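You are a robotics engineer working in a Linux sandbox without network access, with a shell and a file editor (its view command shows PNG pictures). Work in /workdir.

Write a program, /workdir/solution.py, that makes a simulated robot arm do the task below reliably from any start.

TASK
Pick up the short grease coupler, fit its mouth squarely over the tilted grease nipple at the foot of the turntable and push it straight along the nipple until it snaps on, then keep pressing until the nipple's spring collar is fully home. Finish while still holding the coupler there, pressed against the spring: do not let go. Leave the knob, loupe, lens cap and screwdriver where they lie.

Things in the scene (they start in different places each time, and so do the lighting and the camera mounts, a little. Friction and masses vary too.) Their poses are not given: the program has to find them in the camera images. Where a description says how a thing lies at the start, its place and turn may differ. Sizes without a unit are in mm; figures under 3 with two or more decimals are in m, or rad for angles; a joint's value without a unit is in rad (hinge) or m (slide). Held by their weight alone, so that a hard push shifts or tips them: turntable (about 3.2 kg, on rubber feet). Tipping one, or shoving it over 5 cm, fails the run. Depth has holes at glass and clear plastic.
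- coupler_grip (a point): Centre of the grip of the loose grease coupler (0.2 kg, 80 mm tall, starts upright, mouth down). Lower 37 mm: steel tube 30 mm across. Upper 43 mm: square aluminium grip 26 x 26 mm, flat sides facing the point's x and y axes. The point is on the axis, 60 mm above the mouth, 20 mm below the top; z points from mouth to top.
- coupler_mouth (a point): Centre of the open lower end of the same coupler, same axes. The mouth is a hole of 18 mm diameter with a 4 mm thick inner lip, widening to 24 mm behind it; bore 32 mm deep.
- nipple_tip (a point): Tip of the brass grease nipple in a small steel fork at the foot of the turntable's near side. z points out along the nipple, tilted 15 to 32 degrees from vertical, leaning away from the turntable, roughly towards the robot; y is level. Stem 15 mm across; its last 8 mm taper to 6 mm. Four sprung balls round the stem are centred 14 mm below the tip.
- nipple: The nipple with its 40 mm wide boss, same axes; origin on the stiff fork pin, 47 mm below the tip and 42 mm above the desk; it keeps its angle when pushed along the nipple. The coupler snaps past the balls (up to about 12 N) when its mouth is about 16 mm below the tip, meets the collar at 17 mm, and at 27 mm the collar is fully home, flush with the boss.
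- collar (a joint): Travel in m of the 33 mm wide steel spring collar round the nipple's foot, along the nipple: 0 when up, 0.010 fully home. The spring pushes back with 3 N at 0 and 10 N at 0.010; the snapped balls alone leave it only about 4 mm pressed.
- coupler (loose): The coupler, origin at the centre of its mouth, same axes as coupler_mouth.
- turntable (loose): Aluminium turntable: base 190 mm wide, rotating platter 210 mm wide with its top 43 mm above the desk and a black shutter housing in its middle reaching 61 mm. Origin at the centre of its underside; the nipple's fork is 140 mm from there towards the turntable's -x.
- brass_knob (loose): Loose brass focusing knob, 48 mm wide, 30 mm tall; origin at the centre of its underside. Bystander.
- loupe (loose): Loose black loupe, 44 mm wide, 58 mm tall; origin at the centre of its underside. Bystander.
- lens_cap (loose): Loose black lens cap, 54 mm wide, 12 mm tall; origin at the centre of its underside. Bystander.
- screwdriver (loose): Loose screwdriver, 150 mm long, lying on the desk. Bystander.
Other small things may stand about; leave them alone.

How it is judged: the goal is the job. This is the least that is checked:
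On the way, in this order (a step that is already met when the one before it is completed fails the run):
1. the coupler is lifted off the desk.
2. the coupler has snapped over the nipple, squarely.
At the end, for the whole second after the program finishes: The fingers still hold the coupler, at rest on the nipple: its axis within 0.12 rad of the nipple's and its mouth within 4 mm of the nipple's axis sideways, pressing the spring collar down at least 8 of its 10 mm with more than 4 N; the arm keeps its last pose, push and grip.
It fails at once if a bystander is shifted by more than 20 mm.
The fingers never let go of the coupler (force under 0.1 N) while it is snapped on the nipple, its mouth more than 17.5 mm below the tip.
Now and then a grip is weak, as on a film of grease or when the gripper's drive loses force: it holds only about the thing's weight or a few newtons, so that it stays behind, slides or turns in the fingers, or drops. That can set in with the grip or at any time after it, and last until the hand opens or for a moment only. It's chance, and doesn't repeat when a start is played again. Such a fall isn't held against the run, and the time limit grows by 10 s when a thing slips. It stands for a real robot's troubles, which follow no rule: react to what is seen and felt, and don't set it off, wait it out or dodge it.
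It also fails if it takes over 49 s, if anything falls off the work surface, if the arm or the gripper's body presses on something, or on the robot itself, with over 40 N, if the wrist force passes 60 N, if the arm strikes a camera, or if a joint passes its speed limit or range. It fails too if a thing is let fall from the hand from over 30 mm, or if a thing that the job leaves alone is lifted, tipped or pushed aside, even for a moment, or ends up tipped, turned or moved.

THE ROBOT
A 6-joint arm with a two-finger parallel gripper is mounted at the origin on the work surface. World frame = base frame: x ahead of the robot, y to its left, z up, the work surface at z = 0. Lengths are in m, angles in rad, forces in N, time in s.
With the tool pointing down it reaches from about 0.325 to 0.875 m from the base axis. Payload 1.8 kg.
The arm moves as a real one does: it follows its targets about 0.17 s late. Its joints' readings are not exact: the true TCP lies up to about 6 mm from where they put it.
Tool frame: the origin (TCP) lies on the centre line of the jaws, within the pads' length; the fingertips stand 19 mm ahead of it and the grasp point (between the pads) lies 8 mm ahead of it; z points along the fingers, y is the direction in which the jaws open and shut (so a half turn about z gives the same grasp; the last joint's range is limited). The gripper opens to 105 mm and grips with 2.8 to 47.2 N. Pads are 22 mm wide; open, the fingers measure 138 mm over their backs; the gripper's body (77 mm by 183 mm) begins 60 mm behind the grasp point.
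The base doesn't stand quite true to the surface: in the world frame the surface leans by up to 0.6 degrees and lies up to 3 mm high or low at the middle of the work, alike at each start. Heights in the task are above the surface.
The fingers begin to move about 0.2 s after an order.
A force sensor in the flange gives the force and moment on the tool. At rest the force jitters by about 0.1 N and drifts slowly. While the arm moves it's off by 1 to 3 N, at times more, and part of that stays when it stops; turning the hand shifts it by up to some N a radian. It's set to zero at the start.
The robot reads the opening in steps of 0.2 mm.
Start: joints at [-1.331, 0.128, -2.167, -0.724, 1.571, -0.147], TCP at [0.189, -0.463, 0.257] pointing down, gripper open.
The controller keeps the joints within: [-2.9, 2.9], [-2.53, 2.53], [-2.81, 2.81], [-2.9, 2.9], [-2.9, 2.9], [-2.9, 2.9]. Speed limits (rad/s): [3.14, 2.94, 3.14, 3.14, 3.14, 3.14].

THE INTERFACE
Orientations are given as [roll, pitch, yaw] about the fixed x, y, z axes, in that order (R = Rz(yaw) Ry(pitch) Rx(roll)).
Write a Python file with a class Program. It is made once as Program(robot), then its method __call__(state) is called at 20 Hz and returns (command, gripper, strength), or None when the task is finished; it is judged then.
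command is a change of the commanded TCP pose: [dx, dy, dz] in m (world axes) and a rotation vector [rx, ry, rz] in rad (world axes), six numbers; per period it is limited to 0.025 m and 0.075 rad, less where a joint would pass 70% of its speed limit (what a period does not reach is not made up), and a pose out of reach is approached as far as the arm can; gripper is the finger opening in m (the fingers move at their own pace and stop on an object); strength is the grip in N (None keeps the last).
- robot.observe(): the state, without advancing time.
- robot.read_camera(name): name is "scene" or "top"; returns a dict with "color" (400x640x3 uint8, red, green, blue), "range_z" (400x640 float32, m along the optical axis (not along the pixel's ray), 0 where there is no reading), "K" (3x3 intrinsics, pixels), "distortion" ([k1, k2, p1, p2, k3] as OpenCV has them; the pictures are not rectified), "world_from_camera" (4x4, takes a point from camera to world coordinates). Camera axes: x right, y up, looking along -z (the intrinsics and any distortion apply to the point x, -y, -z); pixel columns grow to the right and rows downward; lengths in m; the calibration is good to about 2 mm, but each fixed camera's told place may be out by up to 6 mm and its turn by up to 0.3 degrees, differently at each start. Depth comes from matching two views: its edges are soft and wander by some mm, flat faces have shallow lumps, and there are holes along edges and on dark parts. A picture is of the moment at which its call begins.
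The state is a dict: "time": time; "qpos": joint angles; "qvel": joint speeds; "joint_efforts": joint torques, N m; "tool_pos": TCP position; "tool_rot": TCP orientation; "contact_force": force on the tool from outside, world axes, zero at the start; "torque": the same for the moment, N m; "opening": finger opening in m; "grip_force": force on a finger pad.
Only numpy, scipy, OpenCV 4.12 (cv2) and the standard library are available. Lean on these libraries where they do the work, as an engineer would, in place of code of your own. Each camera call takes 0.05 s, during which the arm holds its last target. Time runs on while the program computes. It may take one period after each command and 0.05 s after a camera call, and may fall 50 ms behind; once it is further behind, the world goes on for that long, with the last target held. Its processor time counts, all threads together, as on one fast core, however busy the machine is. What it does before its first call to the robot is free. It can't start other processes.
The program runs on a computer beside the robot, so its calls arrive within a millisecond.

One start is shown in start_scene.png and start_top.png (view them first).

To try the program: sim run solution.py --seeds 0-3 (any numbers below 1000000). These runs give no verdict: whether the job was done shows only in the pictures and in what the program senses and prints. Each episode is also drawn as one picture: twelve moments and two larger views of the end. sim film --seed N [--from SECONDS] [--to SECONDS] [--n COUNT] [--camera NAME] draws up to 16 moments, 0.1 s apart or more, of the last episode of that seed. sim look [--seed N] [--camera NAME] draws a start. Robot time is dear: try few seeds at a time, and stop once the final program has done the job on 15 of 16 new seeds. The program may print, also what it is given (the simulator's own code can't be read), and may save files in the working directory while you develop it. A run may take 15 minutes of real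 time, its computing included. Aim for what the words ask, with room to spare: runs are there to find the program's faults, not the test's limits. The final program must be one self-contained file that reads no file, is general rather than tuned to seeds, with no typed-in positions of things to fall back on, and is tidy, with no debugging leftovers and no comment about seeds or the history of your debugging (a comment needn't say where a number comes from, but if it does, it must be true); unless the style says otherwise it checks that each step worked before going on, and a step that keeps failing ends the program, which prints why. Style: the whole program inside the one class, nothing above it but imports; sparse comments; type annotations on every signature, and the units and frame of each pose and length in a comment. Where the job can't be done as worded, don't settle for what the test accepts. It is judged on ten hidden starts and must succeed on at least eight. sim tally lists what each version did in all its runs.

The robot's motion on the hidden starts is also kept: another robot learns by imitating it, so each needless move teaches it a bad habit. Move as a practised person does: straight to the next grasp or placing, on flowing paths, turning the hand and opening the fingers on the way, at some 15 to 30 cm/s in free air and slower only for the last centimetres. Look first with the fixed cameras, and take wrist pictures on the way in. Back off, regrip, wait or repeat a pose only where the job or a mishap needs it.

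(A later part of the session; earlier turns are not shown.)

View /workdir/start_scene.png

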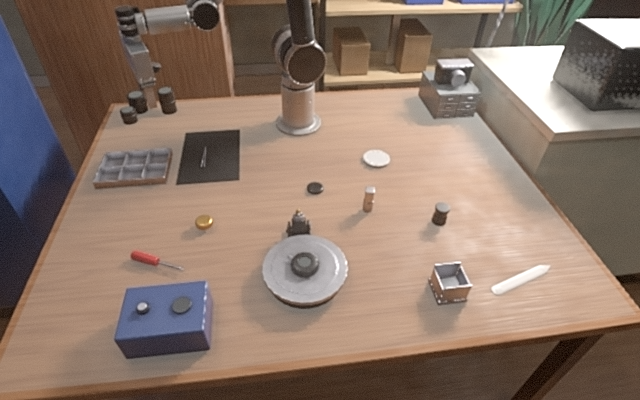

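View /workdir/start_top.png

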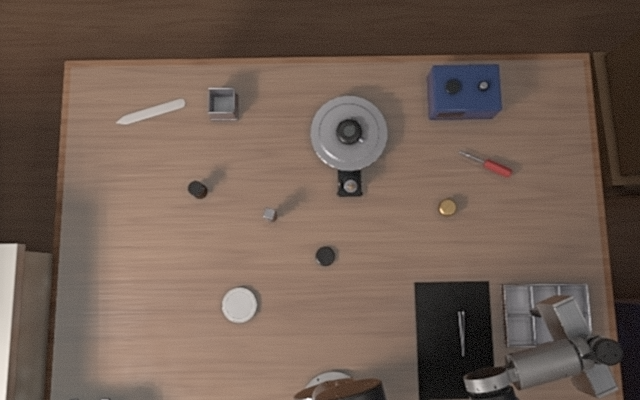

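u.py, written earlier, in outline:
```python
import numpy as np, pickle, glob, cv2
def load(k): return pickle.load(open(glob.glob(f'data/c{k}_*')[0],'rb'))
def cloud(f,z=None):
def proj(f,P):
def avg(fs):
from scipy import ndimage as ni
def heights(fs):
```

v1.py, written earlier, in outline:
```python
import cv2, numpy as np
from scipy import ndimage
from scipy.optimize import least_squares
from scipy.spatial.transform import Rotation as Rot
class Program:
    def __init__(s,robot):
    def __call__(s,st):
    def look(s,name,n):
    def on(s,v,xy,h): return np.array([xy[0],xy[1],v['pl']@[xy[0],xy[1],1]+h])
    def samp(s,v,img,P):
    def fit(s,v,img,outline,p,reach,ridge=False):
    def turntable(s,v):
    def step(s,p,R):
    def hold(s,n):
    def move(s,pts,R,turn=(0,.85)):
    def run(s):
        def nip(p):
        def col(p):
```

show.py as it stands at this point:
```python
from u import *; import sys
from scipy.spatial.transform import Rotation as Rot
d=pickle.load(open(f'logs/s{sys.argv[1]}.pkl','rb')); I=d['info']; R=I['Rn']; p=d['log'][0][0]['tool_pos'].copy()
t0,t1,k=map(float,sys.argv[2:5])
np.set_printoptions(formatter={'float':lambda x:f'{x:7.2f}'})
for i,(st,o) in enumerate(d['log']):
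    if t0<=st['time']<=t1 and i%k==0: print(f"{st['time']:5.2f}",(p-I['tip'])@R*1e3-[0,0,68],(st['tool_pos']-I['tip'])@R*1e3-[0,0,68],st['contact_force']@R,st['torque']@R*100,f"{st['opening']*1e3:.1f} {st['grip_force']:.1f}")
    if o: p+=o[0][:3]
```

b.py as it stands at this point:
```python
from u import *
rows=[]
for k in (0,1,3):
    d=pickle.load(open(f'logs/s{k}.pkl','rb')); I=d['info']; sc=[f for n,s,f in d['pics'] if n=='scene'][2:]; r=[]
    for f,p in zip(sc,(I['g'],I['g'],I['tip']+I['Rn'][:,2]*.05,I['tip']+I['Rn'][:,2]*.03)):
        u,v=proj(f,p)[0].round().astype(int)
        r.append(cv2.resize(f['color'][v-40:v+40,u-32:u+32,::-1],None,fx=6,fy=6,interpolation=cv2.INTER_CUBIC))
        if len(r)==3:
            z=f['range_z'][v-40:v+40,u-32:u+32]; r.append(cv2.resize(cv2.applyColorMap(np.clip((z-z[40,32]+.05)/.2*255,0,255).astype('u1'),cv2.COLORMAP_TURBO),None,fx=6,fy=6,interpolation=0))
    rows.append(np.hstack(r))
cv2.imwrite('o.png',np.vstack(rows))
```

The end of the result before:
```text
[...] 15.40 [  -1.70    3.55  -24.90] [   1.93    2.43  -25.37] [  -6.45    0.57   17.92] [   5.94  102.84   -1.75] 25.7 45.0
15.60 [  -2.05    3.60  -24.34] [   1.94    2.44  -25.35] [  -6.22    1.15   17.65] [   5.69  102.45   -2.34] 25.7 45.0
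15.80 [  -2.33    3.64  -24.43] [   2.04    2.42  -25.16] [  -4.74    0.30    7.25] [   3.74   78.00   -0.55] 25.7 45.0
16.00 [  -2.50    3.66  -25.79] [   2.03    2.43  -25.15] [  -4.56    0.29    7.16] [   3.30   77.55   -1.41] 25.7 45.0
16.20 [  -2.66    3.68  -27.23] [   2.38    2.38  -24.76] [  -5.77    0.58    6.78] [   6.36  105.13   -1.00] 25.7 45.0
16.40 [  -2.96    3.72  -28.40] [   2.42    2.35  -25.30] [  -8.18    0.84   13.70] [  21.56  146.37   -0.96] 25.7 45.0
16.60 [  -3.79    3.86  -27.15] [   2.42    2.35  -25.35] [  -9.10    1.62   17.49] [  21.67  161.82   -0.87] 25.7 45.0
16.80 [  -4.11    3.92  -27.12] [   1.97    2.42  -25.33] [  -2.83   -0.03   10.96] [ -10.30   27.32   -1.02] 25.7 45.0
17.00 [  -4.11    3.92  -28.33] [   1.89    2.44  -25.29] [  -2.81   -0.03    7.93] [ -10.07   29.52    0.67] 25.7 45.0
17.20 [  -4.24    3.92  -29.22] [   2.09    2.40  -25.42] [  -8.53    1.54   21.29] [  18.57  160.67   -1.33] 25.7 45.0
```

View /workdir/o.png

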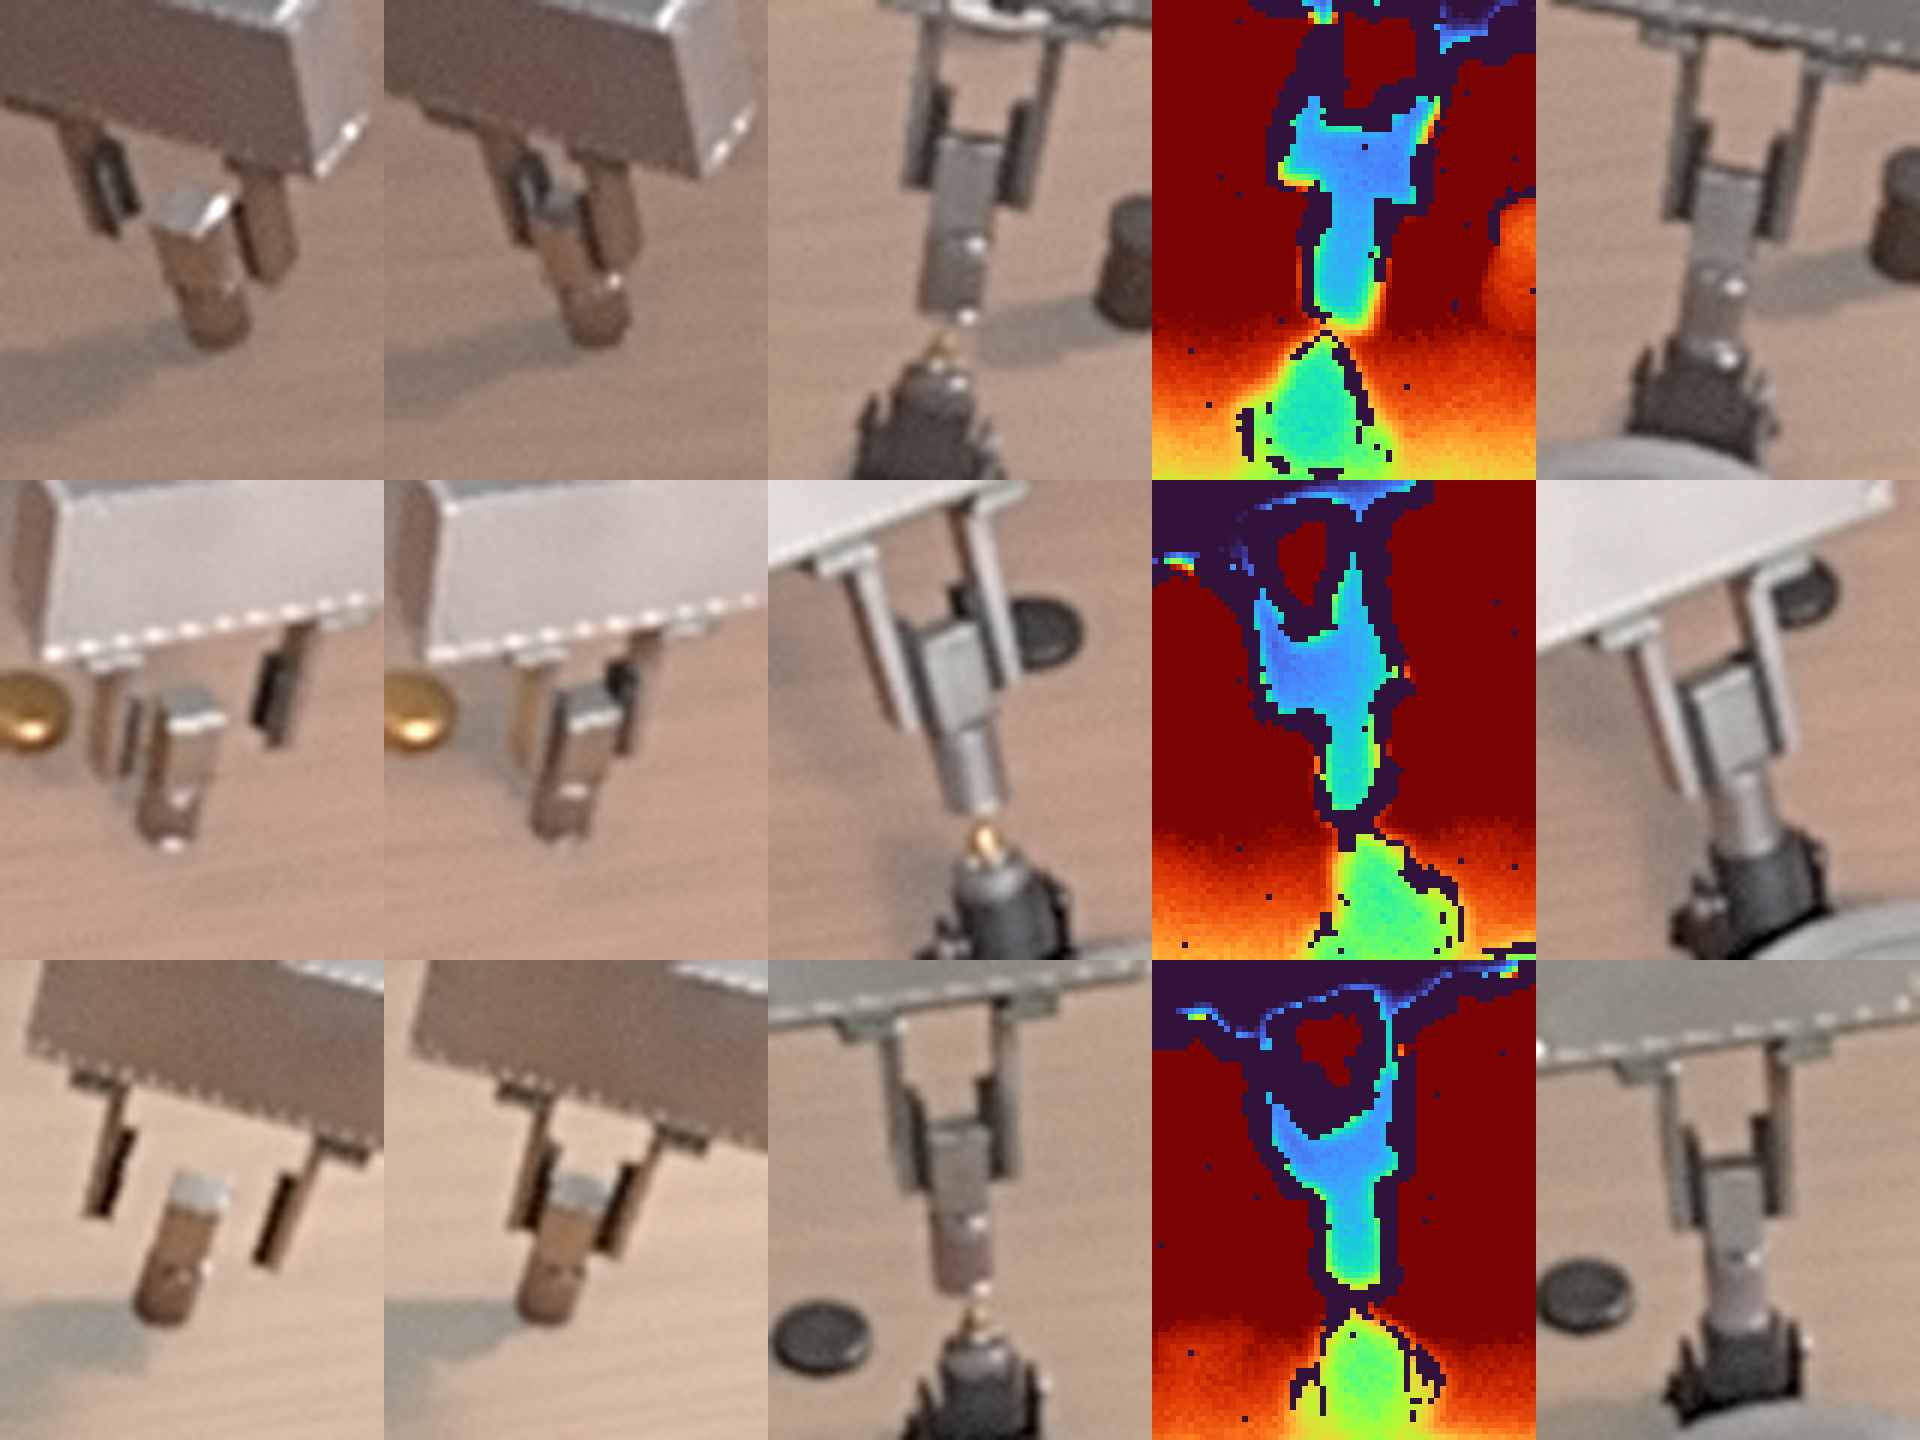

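```bash
cd /workdir; cat > c.py <<'E'
from u import *; from v1 import *
class Fake:
    def __init__(s,fs): s.fs=list(fs)
    def read_camera(s,n): return s.fs.pop(0)
np.set_printoptions(precision=1)
ims=[]
for k in (0,1,3):
    d=pickle.load(open(f'logs/s{k}.pkl','rb')); I=d['info']; R=I['Rn']; sc=[(s,f) for n,s,f in d['pics'] if n=='scene']
    p=Program(Fake([sc[i][1] for i in (0,1,4)])); v0=p.look('scene',2); v=p.look('scene',1); st=sc[4][0]
    m=st['tool_pos']+I['sh']-R[:,2]*.068
    Q=(v['P']-m)@R*1e3; near=(abs(Q[...,0])<35)&(abs(Q[...,1])<28)
    y=Q[near&(Q[...,2]>8)&(Q[...,2]<35)][:,1].mean(); print(k,'y',y)
    print(np.array([np.median(Q[near&(abs(Q[...,1]-y)<5)&(abs(Q[...,2]-z)<3)][:,0]) for z in range(3,80,6)]))
    view=v['world_from_camera'][:3,3]-m; side=np.cross(R[:,2],view); side/=np.linalg.norm(side); print('side',side@R*100)
    for nm,img in (('chroma',v['color']@np.float32([-.7,0,1])),('diff',np.linalg.norm(v['color']-v0['color'],axis=2))):
        def out(q):
            N=np.repeat([side,-side],8,0); return m+side*q[0]+N*q[1]+np.tile(np.linspace(.006,.032,8),2)[:,None]*R[:,2],N
        print(nm,p.fit(v,img,out,[.0001,.015],[.01,.004])[0]*1e3)
    G=m+np.arange(.11,-.04,-.0003)[:,None,None]*R[:,2]+np.arange(-.045,.045,.0003)[None,:,None]*side
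    ims.append(np.hstack([p.samp(v,v['color']@np.float32([-.7,0,1]),G)*4+40,p.samp(v,img,G)*2]))
    F=np.array([s['contact_force']@R for s,o in d['log']][-150:]); T=np.array([s['torque']@R for s,o in d['log']][-150:]); F-=F[:15].mean(0); T-=T[:15].mean(0)
    w=(F[:,2]<5); print('lever',(T[w,0]@F[w,1]-T[w,1]@F[w,0])**-1*(T[w,:2]**2).sum())
cv2.imwrite('o.png',np.clip(np.hstack(ims),0,255).astype('u1'))
E
python3 c.py; python3 show.py 1 13.7 14.2 1;  python3 show.py 1 4.7 6.8 1
```

View /workdir/o.png

```text
0 y 3.044436574937986
[ 1.6 11.1 13.1 14.1 14.  13.1 12.4 10.9 10.9 12.5 12.8 12.2 13.4]
side [-10.7  99.4  -0. ]
chroma [1.3 9.6]
diff [-0.1 13.8]
lever 0.2411836474235729
1 y 1.5271331678106606
[ 4.4  4.5  5.7  6.4  7.1  6.4  8.2 10.  11.3 12.2 11.6  7.8  6.4]
side [38.1 92.4 -0. ]
chroma [-2.7 -1.6]
diff [ 2.6 14.2]
lever 0.22900514025713553
3 y -1.1528349498877635
[-3.6  5.  10.4 12.7 12.5 14.  13.7 10.  11.2 11.1 12.1  9.6  5.4]
side [18.7 98.2 -0. ]
chroma [ 1.4 13.7]
diff [-4.9 13.4]
lever 0.24943969955665046
13.70 [   1.62   -2.71  -25.66] [   3.51   -4.31  -23.82] [  -0.81    8.63   18.34] [  57.23  112.77    9.88] 25.7 44.9
13.75 [   1.55   -2.66  -25.56] [   3.50   -4.31  -23.82] [  -0.71    8.56   18.54] [  58.37  115.81    9.47] 25.7 44.9
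13.80 [   1.49   -2.62  -25.46] [   3.50   -4.33  -23.82] [  -0.58    8.74   18.43] [  59.18  115.27   10.71] 25.7 44.9
13.85 [   1.44   -2.57  -25.36] [   3.35   -4.21  -24.05] [   2.06    6.02    1.89] [  -7.52   24.73   11.21] 25.9 31.3
13.90 [   1.44   -2.57  -25.86] [   3.29   -4.17  -24.09] [   1.34    7.39   -0.14] [  21.29   40.27   10.60] 25.9 23.0
13.95 [   1.44   -2.57  -26.36] [   3.33   -4.16  -24.08] [   1.43    7.22   -0.10] [  21.04   39.40   11.08] 25.9 22.2
14.00 [   1.44   -2.57  -26.86] [   3.32   -4.17  -24.07] [   1.67    7.26   -0.17] [  21.11   40.46    9.80] 25.9 22.1
14.05 [   1.44   -2.57  -27.36] [   3.21   -4.14  -24.29] [   2.60    6.90    2.13] [  14.51   22.96   11.14] 25.9 22.1
14.10 [   1.44   -2.56  -27.86] [   2.92   -4.09  -24.75] [   2.74    6.53    3.16] [  -4.47   13.52   10.14] 25.9 22.1
14.15 [   1.45   -2.57  -28.36] [   2.49   -3.96  -25.40] [   3.36    5.45    2.81] [ -13.08   13.21   10.76] 25.9 22.1
14.20 [   1.48   -2.59  -28.86] [   1.93   -3.85  -26.19] [   3.43    5.00    2.94] [ -24.05   14.03   10.86] 25.9 22.1
 4.70 [  90.74  296.09 -122.40] [  91.43  295.64 -120.86] [   3.21    4.66   -1.25] [   6.82   -1.45    8.91] 64.9 0.0
 4.75 [  90.74  296.09 -122.40] [  91.31  295.67 -121.01] [   3.90    5.03   -1.32] [   7.26   -3.02    7.84] 64.9 0.0
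 4.80 [  90.74  296.09 -122.40] [  91.21  295.65 -121.15] [   4.04    5.03   -1.29] [   7.28   -3.40    8.46] 64.9 0.0
 4.85 [  90.74  296.09 -122.40] [  91.13  295.65 -121.27] [   3.98    4.78   -1.43] [   6.41   -1.12    8.30] 64.9 0.0
 4.90 [  90.74  296.09 -122.40] [  91.06  295.66 -121.37] [   3.69    4.79   -0.91] [   7.21   -3.33    8.04] 60.9 0.0
 4.95 [  90.74  296.09 -122.40] [  91.02  295.67 -121.42] [   3.74    4.52   -1.15] [   5.87   -2.44    8.81] 53.3 0.0
 5.00 [  90.74  296.09 -122.40] [  91.00  295.66 -121.46] [   3.51    4.54   -1.09] [   6.95   -1.65    8.11] 44.2 0.0
 5.05 [  90.74  296.09 -122.40] [  91.03  295.54 -121.45] [   3.58    1.51   -0.63] [ -34.21   -4.25   23.73] 35.0 0.5
 5.10 [  90.74  296.09 -122.40] [  91.00  295.60 -121.48] [   4.44    5.16   -2.29] [  29.20  -27.12    0.48] 25.7 27.5
 5.15 [  90.74  296.09 -122.40] [  91.00  295.54 -121.48] [   3.94    4.71   -0.43] [   1.35   -1.39   10.40] 25.7 44.9
 5.20 [  90.74  296.09 -122.40] [  91.00  295.56 -121.49] [   3.83    4.82   -1.05] [   1.92   -2.02    8.76] 25.7 44.9
 5.25 [  90.74  296.09 -122.40] [  91.01  295.54 -121.47] [   3.52    4.73   -0.91] [   2.60   -0.21   10.45] 25.7 44.9
 5.30 [  90.74  296.09 -122.40] [  91.02  295.56 -121.47] [   3.88    4.58   -0.91] [   4.09   -0.48    9.91] 25.7 44.9
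 5.35 [  90.74  296.09 -122.40] [  91.01  295.56 -121.47] [   3.82    4.76   -1.03] [   4.27   -1.19    9.42] 25.7 44.9
 5.40 [  90.74  296.09 -122.40] [  91.02  295.55 -121.47] [   3.77    4.57   -0.74] [   3.23   -1.87    9.21] 25.7 44.9
 5.45 [  90.74  296.09 -122.40] [  91.03  295.57 -121.46] [   3.63    4.69   -0.89] [   5.16   -1.64    7.86] 25.7 44.9
 5.50 [  90.74  296.09 -122.40] [  91.04  295.54 -121.47] [   3.89    4.56   -0.84] [   4.65   -1.49    9.00] 25.7 44.9
 5.55 [  90.74  296.09 -122.40] [  91.03  295.56 -121.46] [   3.76    4.82   -0.74] [   3.19   -1.97    9.45] 25.7 44.9
 5.60 [  90.74  296.09 -122.40] [  91.02  295.55 -121.47] [   3.75    4.85   -0.76] [   5.46   -1.36    9.36] 25.7 44.9
 5.65 [  90.74  296.09 -122.40] [  91.02  295.55 -121.47] [   3.64    4.86   -0.91] [   2.98   -2.58    9.21] 25.7 44.9
 5.70 [  90.74  296.09 -122.40] [  90.99  295.54 -121.48] [   3.97    4.67   -0.94] [   3.93   -2.62    9.21] 25.7 44.9
 5.75 [  90.74  296.09 -122.40] [  91.01  295.55 -121.49] [   4.00    4.87   -0.97] [   4.62   -0.13    9.39] 25.7 44.9
 5.80 [  90.74  296.09 -122.40] [  91.02  295.55 -121.47] [   3.93    4.81   -0.73] [   3.09   -1.91    8.00] 25.7 44.9
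 5.85 [  90.74  296.09 -122.40] [  91.01  295.53 -121.48] [   3.91    4.88   -0.81] [   4.05   -1.39    8.64] 25.7 44.9
 6.00 [  91.19  296.08 -121.24] [  91.02  295.56 -121.48] [   3.45    4.70   -0.57] [   4.13   -1.60    8.38] 25.7 44.9
 6.05 [  91.82  296.04 -119.57] [  91.01  295.54 -121.48] [   3.98    5.04   -0.94] [   4.32   -1.50    8.81] 25.7 44.9
 6.10 [  93.05  295.86 -116.17] [  90.98  295.56 -121.50] [   3.86    4.91   -0.42] [   3.14   -1.85    9.63] 25.7 44.9
 6.15 [  94.68  295.37 -111.31] [  91.02  295.53 -121.48] [   3.85    4.82   -0.84] [   2.60   -1.64    8.22] 25.7 44.9
 6.20 [  96.53  294.33 -105.06] [  90.97  295.58 -121.04] [   3.35    5.28   -3.14] [   4.91   -6.31   10.16] 25.7 44.9
 6.25 [  98.43  292.41  -97.43] [  91.02  295.59 -119.11] [   2.64    5.36   -4.09] [   5.87    0.35    8.26] 25.7 44.9
 6.30 [ 100.12  289.29  -88.55] [  92.74  295.63 -114.64] [   2.34    4.58   -5.12] [   8.02   -0.02    7.72] 25.7 44.9
 6.35 [ 101.35  284.62  -78.63] [  96.33  295.56 -107.55] [   1.77    4.68   -4.65] [   7.35   -0.11    7.00] 25.7 44.9
 6.40 [ 101.86  278.16  -67.94] [ 100.62  295.07  -98.66] [   4.17    6.17   -3.15] [  11.78   -8.62    6.29] 25.7 44.9
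 6.45 [ 101.48  269.91  -56.98] [ 103.51  292.90  -89.11] [   3.75    5.23   -4.16] [  14.95   -5.46    6.44] 25.7 44.9
 6.50 [ 100.25  260.65  -46.74] [ 105.22  288.78  -79.08] [   3.20    5.08   -3.89] [  13.67   -4.34    6.38] 25.7 44.9
 6.55 [  98.33  250.66  -37.31] [ 106.22  282.80  -68.57] [   3.89    6.61   -2.92] [  13.97   -2.92    6.46] 25.7 44.9
 6.60 [  95.84  240.15  -28.63] [ 106.60  275.25  -57.85] [   3.62    5.76   -3.43] [  12.28   -6.41    7.81] 25.7 44.9
 6.65 [  92.88  229.22  -20.62] [ 105.15  266.52  -47.94] [   3.60    4.91   -2.35] [  10.97   -5.53    7.35] 25.7 44.9
 6.70 [  89.54  217.97  -13.23] [ 102.44  256.86  -38.89] [   1.19    4.27   -1.92] [  10.96    5.87    6.56] 25.7 44.9
 6.75 [  85.87  206.47   -6.41] [ 100.38  246.25  -29.90] [   3.85    5.32   -2.52] [   9.48    3.09    8.13] 25.7 44.9
 6.80 [  81.91  194.77   -0.11] [  98.03  235.31  -21.55] [   2.40    6.39   -3.90] [  10.15    2.87    8.25] 25.7 44.9
```

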